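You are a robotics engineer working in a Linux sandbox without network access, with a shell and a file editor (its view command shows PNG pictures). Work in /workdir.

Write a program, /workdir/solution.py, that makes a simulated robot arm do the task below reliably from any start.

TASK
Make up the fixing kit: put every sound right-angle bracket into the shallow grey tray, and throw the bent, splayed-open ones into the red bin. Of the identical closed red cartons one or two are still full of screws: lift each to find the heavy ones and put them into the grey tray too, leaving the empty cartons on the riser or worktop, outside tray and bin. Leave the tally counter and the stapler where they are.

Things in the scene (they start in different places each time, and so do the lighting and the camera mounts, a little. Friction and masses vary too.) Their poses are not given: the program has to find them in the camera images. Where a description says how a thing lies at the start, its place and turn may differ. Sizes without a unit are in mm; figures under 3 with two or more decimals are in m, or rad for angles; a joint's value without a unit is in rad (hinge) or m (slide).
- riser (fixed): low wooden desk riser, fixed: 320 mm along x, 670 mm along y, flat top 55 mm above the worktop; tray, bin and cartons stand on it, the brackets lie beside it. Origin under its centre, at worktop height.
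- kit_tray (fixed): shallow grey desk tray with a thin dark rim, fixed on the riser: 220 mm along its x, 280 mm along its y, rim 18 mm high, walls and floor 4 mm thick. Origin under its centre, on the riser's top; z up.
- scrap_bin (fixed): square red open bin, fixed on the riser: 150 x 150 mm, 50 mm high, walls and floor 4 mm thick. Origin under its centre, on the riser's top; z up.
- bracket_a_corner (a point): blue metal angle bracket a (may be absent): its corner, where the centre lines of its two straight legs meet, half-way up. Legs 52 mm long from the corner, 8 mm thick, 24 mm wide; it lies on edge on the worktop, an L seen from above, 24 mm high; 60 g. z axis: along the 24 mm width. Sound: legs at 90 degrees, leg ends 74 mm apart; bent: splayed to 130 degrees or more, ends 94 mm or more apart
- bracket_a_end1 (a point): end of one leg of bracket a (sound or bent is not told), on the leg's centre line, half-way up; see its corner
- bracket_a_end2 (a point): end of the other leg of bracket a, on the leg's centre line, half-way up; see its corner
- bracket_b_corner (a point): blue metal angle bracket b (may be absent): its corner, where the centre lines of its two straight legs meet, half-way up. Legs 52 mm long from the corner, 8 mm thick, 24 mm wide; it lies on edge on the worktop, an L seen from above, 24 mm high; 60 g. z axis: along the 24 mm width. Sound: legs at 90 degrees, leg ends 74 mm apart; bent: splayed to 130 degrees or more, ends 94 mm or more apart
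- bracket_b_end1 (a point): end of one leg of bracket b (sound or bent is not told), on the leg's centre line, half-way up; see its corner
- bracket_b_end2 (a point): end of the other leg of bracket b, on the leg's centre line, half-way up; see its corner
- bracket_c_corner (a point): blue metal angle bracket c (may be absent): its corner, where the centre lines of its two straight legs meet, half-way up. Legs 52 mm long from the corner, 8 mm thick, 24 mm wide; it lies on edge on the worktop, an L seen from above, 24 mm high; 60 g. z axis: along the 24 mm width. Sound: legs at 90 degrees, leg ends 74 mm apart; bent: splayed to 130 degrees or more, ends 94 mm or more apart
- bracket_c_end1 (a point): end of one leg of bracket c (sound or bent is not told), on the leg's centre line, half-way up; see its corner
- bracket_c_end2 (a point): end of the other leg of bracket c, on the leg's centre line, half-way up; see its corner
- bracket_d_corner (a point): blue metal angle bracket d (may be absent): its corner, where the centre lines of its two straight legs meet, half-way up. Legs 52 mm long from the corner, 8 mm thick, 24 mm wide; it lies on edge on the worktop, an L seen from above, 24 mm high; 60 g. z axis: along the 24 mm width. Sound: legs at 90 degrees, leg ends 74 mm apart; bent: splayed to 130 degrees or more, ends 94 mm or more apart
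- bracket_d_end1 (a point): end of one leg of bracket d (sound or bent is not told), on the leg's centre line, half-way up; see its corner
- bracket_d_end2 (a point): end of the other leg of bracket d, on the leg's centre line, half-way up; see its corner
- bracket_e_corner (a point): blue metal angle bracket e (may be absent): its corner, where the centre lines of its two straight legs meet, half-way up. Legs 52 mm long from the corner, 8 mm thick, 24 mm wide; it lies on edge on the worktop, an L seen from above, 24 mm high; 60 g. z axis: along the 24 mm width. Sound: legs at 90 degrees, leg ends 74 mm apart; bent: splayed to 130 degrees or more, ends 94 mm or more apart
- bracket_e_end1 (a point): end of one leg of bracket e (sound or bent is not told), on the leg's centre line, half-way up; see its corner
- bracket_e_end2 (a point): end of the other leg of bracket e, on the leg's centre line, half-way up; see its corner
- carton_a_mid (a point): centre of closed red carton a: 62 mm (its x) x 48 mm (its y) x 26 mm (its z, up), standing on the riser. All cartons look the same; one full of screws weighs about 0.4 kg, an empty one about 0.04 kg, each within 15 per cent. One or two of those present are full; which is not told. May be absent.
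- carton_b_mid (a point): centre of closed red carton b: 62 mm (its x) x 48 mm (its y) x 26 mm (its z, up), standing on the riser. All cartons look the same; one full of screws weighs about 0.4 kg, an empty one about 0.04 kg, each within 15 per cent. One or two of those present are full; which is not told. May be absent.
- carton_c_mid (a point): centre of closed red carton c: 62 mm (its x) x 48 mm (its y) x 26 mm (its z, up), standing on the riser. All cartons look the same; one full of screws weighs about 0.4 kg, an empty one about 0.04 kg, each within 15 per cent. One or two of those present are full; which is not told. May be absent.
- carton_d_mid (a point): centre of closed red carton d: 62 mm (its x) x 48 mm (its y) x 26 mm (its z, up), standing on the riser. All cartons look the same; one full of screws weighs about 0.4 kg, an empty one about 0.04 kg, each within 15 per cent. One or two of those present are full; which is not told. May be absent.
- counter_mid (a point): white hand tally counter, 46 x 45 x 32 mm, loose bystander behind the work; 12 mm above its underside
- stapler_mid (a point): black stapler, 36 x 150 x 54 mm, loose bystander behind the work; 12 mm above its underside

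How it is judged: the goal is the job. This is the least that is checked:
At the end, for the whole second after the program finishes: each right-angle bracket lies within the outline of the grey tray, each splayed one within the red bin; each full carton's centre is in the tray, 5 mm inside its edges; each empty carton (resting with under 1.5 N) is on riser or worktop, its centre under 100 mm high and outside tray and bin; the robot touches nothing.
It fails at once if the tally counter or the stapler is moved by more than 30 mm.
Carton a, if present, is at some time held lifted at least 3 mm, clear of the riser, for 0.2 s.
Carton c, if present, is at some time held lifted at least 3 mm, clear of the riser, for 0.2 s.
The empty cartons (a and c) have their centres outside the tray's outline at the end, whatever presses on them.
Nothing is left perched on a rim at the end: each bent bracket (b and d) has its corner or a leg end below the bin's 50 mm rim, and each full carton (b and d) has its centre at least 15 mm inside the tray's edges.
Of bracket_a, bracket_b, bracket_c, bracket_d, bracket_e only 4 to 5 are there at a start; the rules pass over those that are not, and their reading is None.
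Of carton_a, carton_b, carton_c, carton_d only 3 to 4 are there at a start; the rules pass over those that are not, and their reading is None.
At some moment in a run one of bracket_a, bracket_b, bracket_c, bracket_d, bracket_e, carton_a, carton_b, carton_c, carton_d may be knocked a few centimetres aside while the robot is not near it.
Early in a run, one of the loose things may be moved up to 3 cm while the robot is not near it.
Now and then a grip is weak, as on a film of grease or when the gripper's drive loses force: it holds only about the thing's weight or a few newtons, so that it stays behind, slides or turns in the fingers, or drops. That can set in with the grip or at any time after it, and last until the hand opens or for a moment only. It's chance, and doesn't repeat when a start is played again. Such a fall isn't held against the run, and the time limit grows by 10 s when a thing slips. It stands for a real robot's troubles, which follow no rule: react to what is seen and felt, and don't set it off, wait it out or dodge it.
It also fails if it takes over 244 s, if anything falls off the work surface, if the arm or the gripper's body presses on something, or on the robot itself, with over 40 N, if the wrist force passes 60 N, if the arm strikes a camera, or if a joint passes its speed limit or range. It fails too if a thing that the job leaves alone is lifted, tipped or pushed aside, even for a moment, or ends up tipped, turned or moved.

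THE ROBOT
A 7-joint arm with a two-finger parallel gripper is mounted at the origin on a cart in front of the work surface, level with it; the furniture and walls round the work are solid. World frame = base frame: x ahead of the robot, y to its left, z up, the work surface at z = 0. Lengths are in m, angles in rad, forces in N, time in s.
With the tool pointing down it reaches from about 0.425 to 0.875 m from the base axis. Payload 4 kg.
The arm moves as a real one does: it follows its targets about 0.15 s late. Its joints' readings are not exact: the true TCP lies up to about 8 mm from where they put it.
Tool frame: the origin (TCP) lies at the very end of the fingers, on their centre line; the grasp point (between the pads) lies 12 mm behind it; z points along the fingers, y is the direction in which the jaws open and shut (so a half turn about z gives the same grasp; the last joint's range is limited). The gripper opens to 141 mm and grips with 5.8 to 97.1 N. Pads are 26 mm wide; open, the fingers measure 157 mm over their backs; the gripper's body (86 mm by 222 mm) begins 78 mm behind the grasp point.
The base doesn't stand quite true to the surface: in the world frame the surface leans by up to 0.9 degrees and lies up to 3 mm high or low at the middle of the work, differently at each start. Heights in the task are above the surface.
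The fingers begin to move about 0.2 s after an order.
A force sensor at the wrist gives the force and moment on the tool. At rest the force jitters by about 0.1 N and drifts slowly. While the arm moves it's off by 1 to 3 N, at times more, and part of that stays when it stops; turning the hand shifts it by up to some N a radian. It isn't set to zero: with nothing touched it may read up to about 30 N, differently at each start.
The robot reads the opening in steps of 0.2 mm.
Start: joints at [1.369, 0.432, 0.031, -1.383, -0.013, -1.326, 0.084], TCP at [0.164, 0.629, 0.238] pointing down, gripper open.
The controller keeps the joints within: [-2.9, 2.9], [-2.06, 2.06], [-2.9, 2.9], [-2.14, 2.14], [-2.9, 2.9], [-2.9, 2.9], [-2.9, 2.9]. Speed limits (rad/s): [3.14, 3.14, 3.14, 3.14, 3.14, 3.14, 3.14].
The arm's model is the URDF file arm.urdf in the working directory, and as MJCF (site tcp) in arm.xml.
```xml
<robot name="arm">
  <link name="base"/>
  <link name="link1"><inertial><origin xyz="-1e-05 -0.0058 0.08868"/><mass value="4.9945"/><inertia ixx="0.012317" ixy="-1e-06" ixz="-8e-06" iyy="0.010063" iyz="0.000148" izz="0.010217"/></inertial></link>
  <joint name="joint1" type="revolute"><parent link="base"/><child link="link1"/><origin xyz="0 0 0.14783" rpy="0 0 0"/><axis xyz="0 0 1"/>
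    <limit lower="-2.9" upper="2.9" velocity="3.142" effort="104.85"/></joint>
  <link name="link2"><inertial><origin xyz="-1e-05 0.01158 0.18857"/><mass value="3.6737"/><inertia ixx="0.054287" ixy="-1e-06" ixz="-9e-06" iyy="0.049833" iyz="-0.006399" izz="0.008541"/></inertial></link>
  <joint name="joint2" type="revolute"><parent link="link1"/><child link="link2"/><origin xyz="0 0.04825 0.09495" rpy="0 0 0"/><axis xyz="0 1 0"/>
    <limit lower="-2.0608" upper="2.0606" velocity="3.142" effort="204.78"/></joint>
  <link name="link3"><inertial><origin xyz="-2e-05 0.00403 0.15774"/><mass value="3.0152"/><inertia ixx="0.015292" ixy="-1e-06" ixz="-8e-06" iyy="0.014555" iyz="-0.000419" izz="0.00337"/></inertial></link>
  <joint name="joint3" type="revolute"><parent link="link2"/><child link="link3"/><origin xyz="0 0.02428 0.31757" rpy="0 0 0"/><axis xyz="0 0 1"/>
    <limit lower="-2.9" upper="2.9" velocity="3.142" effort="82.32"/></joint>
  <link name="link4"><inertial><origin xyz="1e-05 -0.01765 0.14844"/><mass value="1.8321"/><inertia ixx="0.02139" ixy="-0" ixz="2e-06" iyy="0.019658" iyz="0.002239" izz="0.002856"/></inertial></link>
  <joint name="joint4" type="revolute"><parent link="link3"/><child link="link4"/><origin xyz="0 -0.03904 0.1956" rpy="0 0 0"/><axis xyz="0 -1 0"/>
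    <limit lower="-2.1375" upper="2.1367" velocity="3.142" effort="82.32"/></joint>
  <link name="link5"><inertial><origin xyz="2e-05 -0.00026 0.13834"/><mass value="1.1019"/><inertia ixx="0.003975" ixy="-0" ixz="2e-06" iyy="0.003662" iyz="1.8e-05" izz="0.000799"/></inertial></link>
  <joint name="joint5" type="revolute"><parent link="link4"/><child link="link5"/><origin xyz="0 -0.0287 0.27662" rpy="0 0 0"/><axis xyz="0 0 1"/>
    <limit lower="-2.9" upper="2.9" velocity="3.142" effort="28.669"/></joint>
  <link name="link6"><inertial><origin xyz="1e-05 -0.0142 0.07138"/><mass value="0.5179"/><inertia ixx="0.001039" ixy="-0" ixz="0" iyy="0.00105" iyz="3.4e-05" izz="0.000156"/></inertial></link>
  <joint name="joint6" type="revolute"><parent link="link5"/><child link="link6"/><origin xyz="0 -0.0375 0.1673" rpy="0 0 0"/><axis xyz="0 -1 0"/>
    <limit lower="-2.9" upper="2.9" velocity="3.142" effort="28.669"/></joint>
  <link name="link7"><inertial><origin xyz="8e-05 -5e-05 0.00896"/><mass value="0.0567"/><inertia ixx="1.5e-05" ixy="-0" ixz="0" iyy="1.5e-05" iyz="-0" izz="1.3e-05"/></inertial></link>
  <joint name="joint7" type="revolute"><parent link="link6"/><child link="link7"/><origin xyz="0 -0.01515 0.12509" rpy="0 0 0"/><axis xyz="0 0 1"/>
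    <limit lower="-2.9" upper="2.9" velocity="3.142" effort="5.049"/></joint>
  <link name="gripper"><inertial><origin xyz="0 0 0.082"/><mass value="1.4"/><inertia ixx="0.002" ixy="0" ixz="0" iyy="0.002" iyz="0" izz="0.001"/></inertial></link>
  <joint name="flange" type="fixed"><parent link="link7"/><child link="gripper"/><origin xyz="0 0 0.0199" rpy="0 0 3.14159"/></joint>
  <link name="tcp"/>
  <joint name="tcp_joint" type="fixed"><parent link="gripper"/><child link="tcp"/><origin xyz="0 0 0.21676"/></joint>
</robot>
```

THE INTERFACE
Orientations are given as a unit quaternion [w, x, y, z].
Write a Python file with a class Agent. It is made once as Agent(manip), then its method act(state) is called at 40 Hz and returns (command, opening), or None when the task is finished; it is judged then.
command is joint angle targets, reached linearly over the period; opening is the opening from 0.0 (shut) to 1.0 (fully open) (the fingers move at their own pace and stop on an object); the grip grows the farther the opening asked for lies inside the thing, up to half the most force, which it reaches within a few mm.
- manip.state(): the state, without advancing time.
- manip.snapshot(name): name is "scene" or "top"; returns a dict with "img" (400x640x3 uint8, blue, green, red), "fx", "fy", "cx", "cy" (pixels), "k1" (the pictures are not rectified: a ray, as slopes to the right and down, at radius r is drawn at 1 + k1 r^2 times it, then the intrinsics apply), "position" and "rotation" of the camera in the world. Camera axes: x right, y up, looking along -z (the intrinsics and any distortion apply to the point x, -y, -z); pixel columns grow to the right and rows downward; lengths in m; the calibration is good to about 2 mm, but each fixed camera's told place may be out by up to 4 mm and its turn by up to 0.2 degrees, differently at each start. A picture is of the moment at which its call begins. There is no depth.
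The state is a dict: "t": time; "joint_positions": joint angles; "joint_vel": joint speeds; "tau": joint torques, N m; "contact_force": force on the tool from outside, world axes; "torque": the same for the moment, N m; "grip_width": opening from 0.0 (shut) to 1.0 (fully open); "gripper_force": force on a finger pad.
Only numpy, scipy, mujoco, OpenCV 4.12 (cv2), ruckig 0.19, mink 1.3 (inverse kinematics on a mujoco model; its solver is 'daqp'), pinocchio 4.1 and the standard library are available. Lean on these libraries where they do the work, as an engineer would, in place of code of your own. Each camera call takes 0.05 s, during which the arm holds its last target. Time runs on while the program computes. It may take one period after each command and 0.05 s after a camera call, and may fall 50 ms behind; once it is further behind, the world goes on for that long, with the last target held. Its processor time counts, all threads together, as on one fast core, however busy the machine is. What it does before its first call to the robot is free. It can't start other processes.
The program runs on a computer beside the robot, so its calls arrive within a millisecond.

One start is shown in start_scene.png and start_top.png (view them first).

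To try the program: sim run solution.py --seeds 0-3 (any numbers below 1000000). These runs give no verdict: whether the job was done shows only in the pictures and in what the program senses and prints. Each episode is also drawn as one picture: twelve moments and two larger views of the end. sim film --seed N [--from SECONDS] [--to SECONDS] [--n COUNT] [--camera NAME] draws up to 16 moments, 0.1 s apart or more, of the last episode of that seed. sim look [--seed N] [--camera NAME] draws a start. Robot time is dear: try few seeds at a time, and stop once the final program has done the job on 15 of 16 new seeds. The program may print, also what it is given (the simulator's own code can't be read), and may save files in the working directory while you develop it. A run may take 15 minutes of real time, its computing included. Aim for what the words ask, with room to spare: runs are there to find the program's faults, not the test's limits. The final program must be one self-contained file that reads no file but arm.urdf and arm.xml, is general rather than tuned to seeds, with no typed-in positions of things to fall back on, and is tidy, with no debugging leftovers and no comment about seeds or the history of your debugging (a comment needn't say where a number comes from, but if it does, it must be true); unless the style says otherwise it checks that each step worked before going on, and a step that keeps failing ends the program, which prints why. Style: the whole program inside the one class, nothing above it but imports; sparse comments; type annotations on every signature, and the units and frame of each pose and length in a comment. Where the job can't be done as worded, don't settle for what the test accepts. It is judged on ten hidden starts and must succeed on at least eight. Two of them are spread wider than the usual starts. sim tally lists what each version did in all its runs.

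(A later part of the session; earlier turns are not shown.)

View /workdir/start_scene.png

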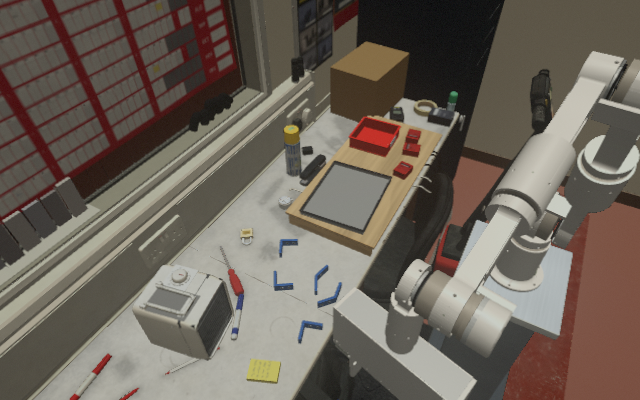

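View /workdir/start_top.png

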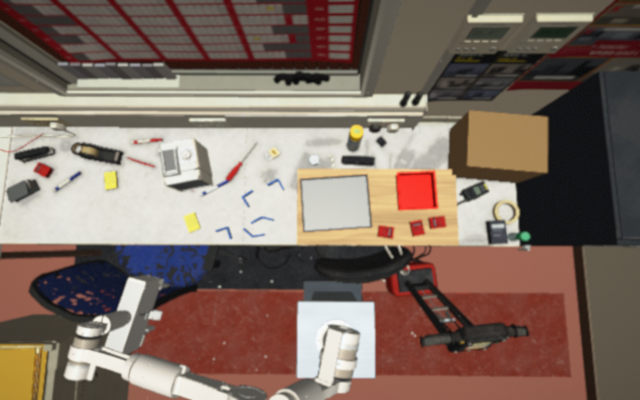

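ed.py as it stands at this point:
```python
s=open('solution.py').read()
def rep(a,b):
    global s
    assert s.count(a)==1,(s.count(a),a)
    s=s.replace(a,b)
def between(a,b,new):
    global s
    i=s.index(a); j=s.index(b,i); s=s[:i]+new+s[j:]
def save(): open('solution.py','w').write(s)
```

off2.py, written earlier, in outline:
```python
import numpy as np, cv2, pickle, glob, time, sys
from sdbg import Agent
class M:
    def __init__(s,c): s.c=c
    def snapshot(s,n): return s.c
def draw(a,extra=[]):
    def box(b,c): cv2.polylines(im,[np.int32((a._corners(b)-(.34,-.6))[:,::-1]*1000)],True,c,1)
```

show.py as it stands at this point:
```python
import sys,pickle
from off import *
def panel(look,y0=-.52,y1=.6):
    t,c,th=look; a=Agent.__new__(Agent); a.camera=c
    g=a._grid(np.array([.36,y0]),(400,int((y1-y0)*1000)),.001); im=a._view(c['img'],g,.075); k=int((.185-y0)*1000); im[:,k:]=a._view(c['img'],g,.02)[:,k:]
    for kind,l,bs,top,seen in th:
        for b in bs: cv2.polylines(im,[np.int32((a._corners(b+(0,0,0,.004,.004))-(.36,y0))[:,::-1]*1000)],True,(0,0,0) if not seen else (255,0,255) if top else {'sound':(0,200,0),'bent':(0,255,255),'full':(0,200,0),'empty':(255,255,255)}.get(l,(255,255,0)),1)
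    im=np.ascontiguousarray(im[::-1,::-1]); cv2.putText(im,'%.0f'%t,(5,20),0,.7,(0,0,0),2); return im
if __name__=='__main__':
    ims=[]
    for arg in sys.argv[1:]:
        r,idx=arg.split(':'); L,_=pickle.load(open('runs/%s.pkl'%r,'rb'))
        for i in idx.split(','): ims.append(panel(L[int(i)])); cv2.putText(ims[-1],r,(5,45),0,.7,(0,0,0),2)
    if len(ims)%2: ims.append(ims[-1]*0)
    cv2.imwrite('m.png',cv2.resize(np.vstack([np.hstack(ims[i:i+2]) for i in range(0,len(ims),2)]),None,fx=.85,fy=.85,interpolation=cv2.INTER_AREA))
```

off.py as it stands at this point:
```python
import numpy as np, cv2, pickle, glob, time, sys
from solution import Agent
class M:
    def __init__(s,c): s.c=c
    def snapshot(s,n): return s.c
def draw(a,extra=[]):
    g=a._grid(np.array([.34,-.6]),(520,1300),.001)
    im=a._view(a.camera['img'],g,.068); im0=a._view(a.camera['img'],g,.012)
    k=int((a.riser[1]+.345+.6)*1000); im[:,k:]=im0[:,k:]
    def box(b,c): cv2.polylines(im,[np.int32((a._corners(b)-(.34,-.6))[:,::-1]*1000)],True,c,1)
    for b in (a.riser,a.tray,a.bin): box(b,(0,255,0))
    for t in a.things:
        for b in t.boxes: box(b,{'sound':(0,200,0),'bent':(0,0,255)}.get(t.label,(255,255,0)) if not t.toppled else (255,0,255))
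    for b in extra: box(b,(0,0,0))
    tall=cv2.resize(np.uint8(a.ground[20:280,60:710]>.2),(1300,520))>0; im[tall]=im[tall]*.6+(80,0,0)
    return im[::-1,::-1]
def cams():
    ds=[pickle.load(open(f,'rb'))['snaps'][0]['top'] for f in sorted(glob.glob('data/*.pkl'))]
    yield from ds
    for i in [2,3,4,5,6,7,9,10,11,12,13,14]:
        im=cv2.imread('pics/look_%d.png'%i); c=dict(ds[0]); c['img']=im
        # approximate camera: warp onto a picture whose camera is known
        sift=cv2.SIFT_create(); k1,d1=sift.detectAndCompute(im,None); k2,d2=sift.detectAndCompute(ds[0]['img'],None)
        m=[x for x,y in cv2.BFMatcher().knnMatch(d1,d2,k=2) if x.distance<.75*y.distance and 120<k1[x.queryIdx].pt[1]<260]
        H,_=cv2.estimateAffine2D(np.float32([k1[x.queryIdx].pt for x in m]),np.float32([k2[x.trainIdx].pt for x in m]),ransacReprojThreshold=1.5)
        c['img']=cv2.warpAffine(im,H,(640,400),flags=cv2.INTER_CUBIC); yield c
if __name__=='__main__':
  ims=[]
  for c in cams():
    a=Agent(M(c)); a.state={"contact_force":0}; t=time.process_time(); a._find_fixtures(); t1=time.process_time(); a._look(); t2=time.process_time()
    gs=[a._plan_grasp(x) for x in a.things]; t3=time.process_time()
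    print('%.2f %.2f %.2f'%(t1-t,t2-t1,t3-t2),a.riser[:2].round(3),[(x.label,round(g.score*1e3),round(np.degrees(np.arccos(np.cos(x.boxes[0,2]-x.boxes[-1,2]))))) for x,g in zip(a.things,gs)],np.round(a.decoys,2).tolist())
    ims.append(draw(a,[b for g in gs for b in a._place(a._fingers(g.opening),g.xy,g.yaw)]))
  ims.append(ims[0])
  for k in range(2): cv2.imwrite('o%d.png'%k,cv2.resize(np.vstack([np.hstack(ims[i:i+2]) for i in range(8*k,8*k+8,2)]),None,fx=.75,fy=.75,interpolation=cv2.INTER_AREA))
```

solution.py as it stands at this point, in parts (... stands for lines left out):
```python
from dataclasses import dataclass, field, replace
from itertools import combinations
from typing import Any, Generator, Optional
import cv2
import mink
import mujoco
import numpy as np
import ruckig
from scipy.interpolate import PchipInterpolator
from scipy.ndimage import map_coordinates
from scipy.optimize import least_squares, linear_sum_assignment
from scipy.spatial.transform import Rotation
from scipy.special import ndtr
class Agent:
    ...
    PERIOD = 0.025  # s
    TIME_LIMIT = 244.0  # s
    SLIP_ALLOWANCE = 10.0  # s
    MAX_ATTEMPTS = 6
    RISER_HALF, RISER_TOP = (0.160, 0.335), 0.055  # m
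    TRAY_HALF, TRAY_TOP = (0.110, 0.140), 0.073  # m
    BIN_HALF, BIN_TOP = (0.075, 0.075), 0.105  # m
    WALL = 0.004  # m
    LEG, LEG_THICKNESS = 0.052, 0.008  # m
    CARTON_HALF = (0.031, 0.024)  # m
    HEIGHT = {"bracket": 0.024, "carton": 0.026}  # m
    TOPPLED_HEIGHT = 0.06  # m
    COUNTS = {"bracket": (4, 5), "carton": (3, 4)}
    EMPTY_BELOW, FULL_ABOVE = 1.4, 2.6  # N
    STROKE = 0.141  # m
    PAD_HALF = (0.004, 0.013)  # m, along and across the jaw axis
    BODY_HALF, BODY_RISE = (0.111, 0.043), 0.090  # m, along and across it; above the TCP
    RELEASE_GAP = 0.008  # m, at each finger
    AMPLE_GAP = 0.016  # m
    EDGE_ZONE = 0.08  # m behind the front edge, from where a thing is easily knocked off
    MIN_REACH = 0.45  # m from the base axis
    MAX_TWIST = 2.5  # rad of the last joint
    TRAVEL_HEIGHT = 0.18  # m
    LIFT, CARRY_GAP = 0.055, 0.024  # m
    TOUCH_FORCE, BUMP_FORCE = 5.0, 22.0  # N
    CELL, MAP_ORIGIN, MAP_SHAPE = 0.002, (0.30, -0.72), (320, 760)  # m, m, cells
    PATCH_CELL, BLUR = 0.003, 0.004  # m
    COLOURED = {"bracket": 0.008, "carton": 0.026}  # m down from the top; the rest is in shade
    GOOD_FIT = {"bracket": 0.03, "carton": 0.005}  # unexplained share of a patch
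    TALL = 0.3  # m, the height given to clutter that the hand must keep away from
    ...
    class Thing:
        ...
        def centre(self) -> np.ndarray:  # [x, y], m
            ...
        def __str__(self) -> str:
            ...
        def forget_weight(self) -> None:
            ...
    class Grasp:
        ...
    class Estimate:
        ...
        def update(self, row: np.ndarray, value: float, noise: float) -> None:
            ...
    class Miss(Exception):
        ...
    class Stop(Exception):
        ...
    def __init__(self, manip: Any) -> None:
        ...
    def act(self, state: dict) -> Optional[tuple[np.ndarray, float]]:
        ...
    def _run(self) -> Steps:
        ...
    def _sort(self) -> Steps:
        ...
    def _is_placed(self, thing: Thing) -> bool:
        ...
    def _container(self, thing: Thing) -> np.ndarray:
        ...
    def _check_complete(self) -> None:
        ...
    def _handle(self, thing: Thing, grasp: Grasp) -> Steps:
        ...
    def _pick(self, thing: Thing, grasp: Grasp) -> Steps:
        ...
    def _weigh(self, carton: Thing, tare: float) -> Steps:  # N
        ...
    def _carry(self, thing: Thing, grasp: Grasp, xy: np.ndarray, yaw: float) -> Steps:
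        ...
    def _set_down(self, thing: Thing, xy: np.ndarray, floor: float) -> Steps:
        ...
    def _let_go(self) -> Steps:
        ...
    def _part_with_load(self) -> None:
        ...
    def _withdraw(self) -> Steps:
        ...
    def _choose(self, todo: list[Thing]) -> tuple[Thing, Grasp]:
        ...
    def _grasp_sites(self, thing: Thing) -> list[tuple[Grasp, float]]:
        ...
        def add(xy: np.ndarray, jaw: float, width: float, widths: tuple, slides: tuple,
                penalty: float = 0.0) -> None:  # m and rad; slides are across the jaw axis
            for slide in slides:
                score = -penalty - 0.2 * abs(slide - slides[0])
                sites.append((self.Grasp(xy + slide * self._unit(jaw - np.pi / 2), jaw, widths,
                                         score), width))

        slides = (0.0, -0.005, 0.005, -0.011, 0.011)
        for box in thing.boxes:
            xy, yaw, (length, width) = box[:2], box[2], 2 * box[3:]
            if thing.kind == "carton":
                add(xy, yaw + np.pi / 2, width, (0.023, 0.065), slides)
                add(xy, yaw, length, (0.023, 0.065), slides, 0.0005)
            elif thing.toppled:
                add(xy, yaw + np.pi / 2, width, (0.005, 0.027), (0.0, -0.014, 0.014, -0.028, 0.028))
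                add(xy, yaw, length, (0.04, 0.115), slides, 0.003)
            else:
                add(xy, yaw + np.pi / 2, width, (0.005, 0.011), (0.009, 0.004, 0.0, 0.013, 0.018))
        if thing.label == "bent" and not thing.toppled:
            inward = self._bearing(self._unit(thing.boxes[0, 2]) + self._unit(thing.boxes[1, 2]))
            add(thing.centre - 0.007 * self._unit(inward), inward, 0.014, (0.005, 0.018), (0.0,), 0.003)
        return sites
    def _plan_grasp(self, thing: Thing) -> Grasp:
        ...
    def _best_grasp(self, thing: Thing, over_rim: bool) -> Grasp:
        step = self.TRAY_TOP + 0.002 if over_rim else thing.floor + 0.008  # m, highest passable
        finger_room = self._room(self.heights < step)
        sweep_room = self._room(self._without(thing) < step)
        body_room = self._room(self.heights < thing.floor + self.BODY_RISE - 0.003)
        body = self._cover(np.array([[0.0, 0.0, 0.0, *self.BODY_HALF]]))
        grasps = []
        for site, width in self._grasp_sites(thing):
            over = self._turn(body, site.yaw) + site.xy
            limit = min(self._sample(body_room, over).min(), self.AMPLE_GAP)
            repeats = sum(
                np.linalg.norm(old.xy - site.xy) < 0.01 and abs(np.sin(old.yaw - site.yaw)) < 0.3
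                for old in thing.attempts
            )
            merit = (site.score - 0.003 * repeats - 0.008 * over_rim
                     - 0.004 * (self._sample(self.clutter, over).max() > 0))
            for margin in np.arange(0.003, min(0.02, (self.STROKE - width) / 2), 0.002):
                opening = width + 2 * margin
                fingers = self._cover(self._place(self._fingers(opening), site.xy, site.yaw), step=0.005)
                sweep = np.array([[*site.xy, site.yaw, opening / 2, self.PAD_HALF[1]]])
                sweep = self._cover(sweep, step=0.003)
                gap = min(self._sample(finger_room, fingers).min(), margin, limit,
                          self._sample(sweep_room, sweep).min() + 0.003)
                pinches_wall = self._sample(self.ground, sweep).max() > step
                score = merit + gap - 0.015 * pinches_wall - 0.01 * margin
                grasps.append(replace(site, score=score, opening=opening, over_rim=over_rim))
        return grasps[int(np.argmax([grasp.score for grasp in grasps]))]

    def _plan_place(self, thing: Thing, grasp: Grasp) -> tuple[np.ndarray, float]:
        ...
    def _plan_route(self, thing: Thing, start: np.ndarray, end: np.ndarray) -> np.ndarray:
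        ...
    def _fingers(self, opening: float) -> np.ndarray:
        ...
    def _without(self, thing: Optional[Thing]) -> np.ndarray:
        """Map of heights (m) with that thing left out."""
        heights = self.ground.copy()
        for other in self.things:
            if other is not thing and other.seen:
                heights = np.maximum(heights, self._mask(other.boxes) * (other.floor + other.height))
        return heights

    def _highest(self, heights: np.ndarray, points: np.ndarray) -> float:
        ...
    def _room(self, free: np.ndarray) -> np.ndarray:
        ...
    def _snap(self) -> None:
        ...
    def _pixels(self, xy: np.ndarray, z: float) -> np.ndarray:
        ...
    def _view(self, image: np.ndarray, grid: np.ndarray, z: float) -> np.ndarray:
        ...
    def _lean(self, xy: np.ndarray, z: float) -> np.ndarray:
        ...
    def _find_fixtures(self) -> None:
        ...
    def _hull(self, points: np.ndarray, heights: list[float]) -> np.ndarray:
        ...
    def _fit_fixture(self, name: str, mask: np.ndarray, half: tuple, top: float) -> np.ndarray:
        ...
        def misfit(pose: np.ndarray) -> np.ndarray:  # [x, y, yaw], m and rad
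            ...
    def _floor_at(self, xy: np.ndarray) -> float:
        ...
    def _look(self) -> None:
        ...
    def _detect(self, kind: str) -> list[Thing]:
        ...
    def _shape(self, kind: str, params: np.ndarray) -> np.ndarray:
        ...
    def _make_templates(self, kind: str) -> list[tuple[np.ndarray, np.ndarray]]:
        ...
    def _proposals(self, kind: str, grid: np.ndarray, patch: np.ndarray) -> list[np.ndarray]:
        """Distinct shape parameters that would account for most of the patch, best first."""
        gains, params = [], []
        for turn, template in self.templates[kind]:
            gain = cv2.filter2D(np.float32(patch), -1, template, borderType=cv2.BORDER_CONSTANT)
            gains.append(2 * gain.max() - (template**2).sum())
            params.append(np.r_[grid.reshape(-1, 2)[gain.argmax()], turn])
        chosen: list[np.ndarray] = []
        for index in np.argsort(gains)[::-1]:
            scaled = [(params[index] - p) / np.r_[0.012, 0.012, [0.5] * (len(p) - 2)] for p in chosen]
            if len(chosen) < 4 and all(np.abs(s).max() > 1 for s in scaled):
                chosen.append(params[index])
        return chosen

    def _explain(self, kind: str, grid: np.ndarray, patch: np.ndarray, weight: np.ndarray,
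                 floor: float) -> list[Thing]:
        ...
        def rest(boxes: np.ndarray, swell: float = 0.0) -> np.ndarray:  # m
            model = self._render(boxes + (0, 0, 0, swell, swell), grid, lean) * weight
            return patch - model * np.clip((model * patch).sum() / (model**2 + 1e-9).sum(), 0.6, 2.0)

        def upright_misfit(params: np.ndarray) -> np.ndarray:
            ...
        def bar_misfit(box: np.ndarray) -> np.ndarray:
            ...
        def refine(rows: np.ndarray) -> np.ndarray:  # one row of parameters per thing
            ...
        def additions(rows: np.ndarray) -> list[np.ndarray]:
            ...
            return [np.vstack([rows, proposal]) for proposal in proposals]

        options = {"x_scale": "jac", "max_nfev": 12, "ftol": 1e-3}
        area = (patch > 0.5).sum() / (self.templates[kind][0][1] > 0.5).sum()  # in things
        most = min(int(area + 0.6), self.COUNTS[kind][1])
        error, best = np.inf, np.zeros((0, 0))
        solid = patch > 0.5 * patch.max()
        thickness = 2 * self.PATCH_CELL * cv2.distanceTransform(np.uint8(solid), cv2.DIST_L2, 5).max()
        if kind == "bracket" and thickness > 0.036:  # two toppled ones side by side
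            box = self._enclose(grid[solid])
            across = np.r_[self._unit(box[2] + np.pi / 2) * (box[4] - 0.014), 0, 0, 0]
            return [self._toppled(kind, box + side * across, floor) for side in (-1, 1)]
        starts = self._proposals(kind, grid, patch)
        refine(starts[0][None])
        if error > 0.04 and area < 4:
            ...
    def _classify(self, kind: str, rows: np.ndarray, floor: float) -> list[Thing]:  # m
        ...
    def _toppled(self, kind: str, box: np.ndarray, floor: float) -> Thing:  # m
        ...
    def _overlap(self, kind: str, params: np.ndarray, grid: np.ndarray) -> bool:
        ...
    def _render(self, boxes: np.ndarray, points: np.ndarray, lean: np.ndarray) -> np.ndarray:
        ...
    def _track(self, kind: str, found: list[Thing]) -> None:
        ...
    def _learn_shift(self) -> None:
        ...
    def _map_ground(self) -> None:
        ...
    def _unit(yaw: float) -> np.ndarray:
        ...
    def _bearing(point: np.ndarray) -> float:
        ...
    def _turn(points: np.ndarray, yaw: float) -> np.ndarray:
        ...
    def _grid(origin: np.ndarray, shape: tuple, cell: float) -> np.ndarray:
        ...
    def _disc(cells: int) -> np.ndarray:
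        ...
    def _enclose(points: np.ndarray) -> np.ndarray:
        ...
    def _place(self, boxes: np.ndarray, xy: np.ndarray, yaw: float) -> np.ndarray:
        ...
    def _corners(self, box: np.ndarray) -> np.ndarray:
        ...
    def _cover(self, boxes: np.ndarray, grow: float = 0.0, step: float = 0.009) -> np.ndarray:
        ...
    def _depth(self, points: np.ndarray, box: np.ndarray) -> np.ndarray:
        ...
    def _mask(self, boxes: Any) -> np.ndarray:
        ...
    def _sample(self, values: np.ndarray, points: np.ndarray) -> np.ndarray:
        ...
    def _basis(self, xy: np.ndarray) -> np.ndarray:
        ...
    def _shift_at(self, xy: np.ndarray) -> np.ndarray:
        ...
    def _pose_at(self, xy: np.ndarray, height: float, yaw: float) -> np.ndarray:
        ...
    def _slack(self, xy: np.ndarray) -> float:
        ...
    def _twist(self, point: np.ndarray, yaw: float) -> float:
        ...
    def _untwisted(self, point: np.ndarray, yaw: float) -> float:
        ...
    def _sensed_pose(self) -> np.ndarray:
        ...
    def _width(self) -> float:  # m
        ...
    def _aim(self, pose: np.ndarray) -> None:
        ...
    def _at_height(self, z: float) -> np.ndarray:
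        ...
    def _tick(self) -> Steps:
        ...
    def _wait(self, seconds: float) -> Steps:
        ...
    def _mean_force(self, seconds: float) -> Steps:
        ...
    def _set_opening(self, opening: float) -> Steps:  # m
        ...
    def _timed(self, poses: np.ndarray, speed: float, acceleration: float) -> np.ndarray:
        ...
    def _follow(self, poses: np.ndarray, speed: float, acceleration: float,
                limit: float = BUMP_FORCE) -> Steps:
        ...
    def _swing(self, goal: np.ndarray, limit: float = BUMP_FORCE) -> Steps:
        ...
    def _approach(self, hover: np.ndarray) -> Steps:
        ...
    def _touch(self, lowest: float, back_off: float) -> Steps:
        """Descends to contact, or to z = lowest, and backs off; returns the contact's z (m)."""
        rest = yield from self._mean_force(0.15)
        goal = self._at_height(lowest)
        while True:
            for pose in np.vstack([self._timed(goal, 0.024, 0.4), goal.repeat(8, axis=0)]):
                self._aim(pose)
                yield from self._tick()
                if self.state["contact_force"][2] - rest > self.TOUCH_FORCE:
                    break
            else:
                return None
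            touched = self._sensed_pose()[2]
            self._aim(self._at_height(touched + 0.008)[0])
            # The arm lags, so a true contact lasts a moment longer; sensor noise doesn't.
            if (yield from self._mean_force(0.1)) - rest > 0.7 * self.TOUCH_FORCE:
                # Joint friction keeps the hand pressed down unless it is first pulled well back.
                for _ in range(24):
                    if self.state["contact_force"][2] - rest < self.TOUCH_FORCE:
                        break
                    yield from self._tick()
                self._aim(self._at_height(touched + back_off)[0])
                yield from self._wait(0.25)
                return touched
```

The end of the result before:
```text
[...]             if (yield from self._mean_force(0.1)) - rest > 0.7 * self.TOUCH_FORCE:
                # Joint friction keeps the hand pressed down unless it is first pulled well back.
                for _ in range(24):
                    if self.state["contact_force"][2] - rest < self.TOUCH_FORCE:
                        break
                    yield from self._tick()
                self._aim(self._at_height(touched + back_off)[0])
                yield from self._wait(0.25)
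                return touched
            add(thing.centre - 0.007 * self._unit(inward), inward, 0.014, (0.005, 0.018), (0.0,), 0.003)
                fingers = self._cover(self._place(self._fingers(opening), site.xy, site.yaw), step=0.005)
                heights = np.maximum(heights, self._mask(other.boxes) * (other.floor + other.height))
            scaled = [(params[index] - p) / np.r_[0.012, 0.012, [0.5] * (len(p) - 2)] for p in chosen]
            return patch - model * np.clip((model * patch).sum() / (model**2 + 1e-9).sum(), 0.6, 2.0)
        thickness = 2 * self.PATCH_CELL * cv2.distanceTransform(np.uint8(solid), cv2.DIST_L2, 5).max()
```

```bash
cd /workdir; python3 - <<'E'
import ed
from ed import *
i=ed.s.index("        while True:\n            for pose in np.vstack")
ed.s=ed.s[:i]+'''        for _ in range(5):
            for pose in np.vstack([self._timed(goal, 0.024, 0.4), goal.repeat(8, axis=0)]):
                self._aim(pose)
                yield from self._tick()
                if self.state["contact_force"][2] - rest > self.TOUCH_FORCE:
                    break
            else:
                return None
            touched = self._sensed_pose()[2]
            # Joint friction keeps the hand pressed down unless it is first pulled well back.
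            self._aim(self._at_height(touched + 0.008)[0])
            # The arm lags, so a true contact lasts a moment longer; sensor noise doesn't.
            if (yield from self._mean_force(0.1)) - rest > 0.7 * self.TOUCH_FORCE:
                break
        for _ in range(24):
            if self.state["contact_force"][2] - rest < self.TOUCH_FORCE:
                break
            yield from self._tick()
        self._aim(self._at_height(touched + back_off)[0])
        yield from self._wait(0.25)
        return touched
'''
rep('''            add(thing.centre - 0.007 * self._unit(inward), inward, 0.014, (0.005, 0.018), (0.0,), 0.003)
''','''            corner = thing.centre - 0.007 * self._unit(inward)
            add(corner, inward, 0.014, (0.005, 0.018), (0.0,), 0.003)
''')
rep('''                fingers = self._cover(self._place(self._fingers(opening), site.xy, site.yaw), step=0.005)
''','''                fingers = self._place(self._fingers(opening), site.xy, site.yaw)
                fingers = self._cover(fingers, step=0.005)
''')
rep('''                heights = np.maximum(heights, self._mask(other.boxes) * (other.floor + other.height))
''','''                top = other.floor + other.height
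                heights = np.maximum(heights, self._mask(other.boxes) * top)
''')
rep('''        for index in np.argsort(gains)[::-1]:
            scaled = [(params[index] - p) / np.r_[0.012, 0.012, [0.5] * (len(p) - 2)] for p in chosen]
            if len(chosen) < 4 and all(np.abs(s).max() > 1 for s in scaled):
''','''        apart = np.array([0.012, 0.012, 0.5, 0.5])[:len(params[0])]  # m and rad
        for index in np.argsort(gains)[::-1]:
            if len(chosen) < 4 and all((np.abs(params[index] - p) > apart).any() for p in chosen):
''')
rep('''            return patch - model * np.clip((model * patch).sum() / (model**2 + 1e-9).sum(), 0.6, 2.0)
''','''            strength = (model * patch).sum() / (model**2 + 1e-9).sum()
            return patch - model * np.clip(strength, 0.6, 2.0)
''')
rep('''        thickness = 2 * self.PATCH_CELL * cv2.distanceTransform(np.uint8(solid), cv2.DIST_L2, 5).max()
        if kind == "bracket" and thickness > 0.036:''','''        radius = cv2.distanceTransform(np.uint8(solid), cv2.DIST_L2, 5).max() * self.PATCH_CELL
        if kind == "bracket" and radius > 0.018:''')
save()
open('sdbg.py','w').write(ed.s.replace('''        if kind == "bracket" and radius''','''        if kind=="bracket" and radius>.01: print(round(radius*1e3),end=' ')\n        if kind == "bracket" and radius'''))
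E
sed 's/from off/from off2/' replay.py > replay2.py; sed 's/from solution/from sdbg/' off.py > off2.py; export OMP_NUM_THREADS=1; python3 replay2.py 933322 933115 475427 | sed 's/[0-9]\{6\} T.*//'
mkdir -p looks; for s in $(seq 100 159); do f=$(sim look --seed $s --camera top | awk '{print $2}'); cp $f looks/$s.png; done
cat > many.py <<'E'
from off import *
from show import panel
ref=pickle.load(open(sorted(glob.glob('data/*.pkl'))[0],'rb'))['snaps'][0]['top']; sift=cv2.SIFT_create(); k2,d2=sift.detectAndCompute(ref['img'],None); ims=[];S=[]
for f in sorted(glob.glob('looks/*.png')):
    im=cv2.imread(f); k1,d1=sift.detectAndCompute(im,None)
    m=[x for x,y in cv2.BFMatcher().knnMatch(d1,d2,k=2) if x.distance<.75*y.distance and 120<k1[x.queryIdx].pt[1]<260]
    H,_=cv2.estimateAffine2D(np.float32([k1[x.queryIdx].pt for x in m]),np.float32([k2[x.trainIdx].pt for x in m]),ransacReprojThreshold=1.5)
    c=dict(ref,img=cv2.warpAffine(im,H,(640,400),flags=cv2.INTER_CUBIC)); a=Agent(M(c)); a.state={'contact_force':0}
    try: a._find_fixtures(); a._look()
    except Exception as e: print(f,'FAIL',repr(e)); continue
    at=lambda img,xy,z: float(np.median(a._view(img,a._cover(np.array([[*xy,0,.008,.008]]),step=.004)[None],z)))
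    w=[a.riser[0]+.12,a.riser[1]-.28]
    st=[at(a.woodness,w,.055),at(a.redness,w,.055),at(a.woodness,a.tray[:2],.06),at(a.redness,a.tray[:2],.06),at(a.blueness,a.tray[:2],.06),at(a.redness,a.bin[:2],.06),min(at(a.redness,t.centre-0*a._unit(t.boxes[0,2]),.08) for t in a.things if t.kind=='carton'),min(float(a._view(a.blueness,b[None,None,:2],.02)[0,0]) for t in a.things if t.kind=='bracket' for b in t.boxes)]; S.append(st)
    gs=[a._plan_grasp(t).score for t in a.things]; n=lambda l:sum(t.label==l for t in a.things)
    print(f[6:9],n('sound'),n('bent'),n(None),'T'*sum(t.toppled for t in a.things),len(a.decoys),'%d'%(min(gs)*1e3),end=' | ')
    ims.append(cv2.resize(panel((int(f[6:9]),c,[(t.kind,t.label,t.boxes,t.toppled,t.seen) for t in a.things])),None,fx=.44,fy=.44,interpolation=cv2.INTER_AREA))
print(); print(np.min(S,0).round(2),np.max(S,0).round(2),sep='\n')
ims+= [ims[0]*0]*60
for k in range(2): cv2.imwrite('o%d.png'%k,np.vstack([np.hstack(ims[i:i+4]) for i in range(32*k,32*k+32,4)]))
E
python3 many.py
```

View /workdir/o0.png

View /workdir/o1.png

```text
13 13 11 15 15 12 12 15 12 12 15 12 12 15 12 12 15 12 15 12 15 12 15 15 15 12 13 11 13 15 15 15 15 15 16 
12 15 15 15 15 15 15 15 
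11 13 11 13 11 13 11 13 11 13 11 13 11 13 11 13 11 15 13 15 13 15 13 
100 3 2 3  1 14 | 101 3 2 3  1 15 | 102 2 2 3  1 10 | 103 2 2 3  1 15 | 104 3 2 4  1 15 | 105 3 1 4  1 15 | 106 3 2 3  1 14 | 107 3 2 4  1 15 | 108 2 2 4  1 15 | 109 3 2 4  1 11 | 110 3 2 4  1 15 | 111 2 2 4  1 8 | 112 3 2 4  1 15 | 113 3 2 4  1 12 | 114 3 2 3  1 15 | 115 3 2 4  1 10 | 116 3 2 4  1 13 | 117 2 2 3  1 14 | 118 2 2 4  1 14 | 119 2 2 4  1 10 | 120 2 2 3  1 15 | 121 2 2 4  1 14 | 122 2 2 3  1 10 | 123 2 2 3  1 10 | 124 3 1 3  1 15 | 125 3 2 3  1 15 | 126 3 2 4  1 15 | 127 3 2 4  1 14 | 128 2 2 3  1 11 | 129 3 2 3  1 9 | 130 3 1 4  1 15 | 131 3 2 3  1 15 | 132 3 1 3  1 12 | 133 2 2 4  1 12 | 134 3 1 3  1 15 | 135 3 1 4  2 12 | 136 3 2 4  1 13 | 137 3 2 4  1 13 | 138 3 2 4  1 10 | 139 2 2 4  1 12 | 140 3 1 4  1 14 | 141 2 2 4  1 15 | 142 3 2 4  1 14 | 143 3 2 4  1 14 | 144 3 2 3  1 15 | 145 3 1 3  1 15 | 146 3 2 4  1 14 | 147 3 2 4  1 15 | 148 3 2 4  1 13 | 149 3 2 4  1 8 | 150 3 1 3  1 15 | 151 3 1 4  1 13 | 152 3 2 3  1 14 | 153 3 1 3  1 15 | 154 2 2 3  1 15 | 155 3 1 3  1 12 | 156 3 2 3  1 10 | 157 3 2 4  1 15 | 158 3 1 3  1 14 | 159 3 2 4  1 10 | 
[ 0.04 -0.08 -0.09 -0.03  0.    0.63  0.35  0.13]
[0.28 0.54 0.03 0.09 0.01 0.94 0.59 0.25]
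```

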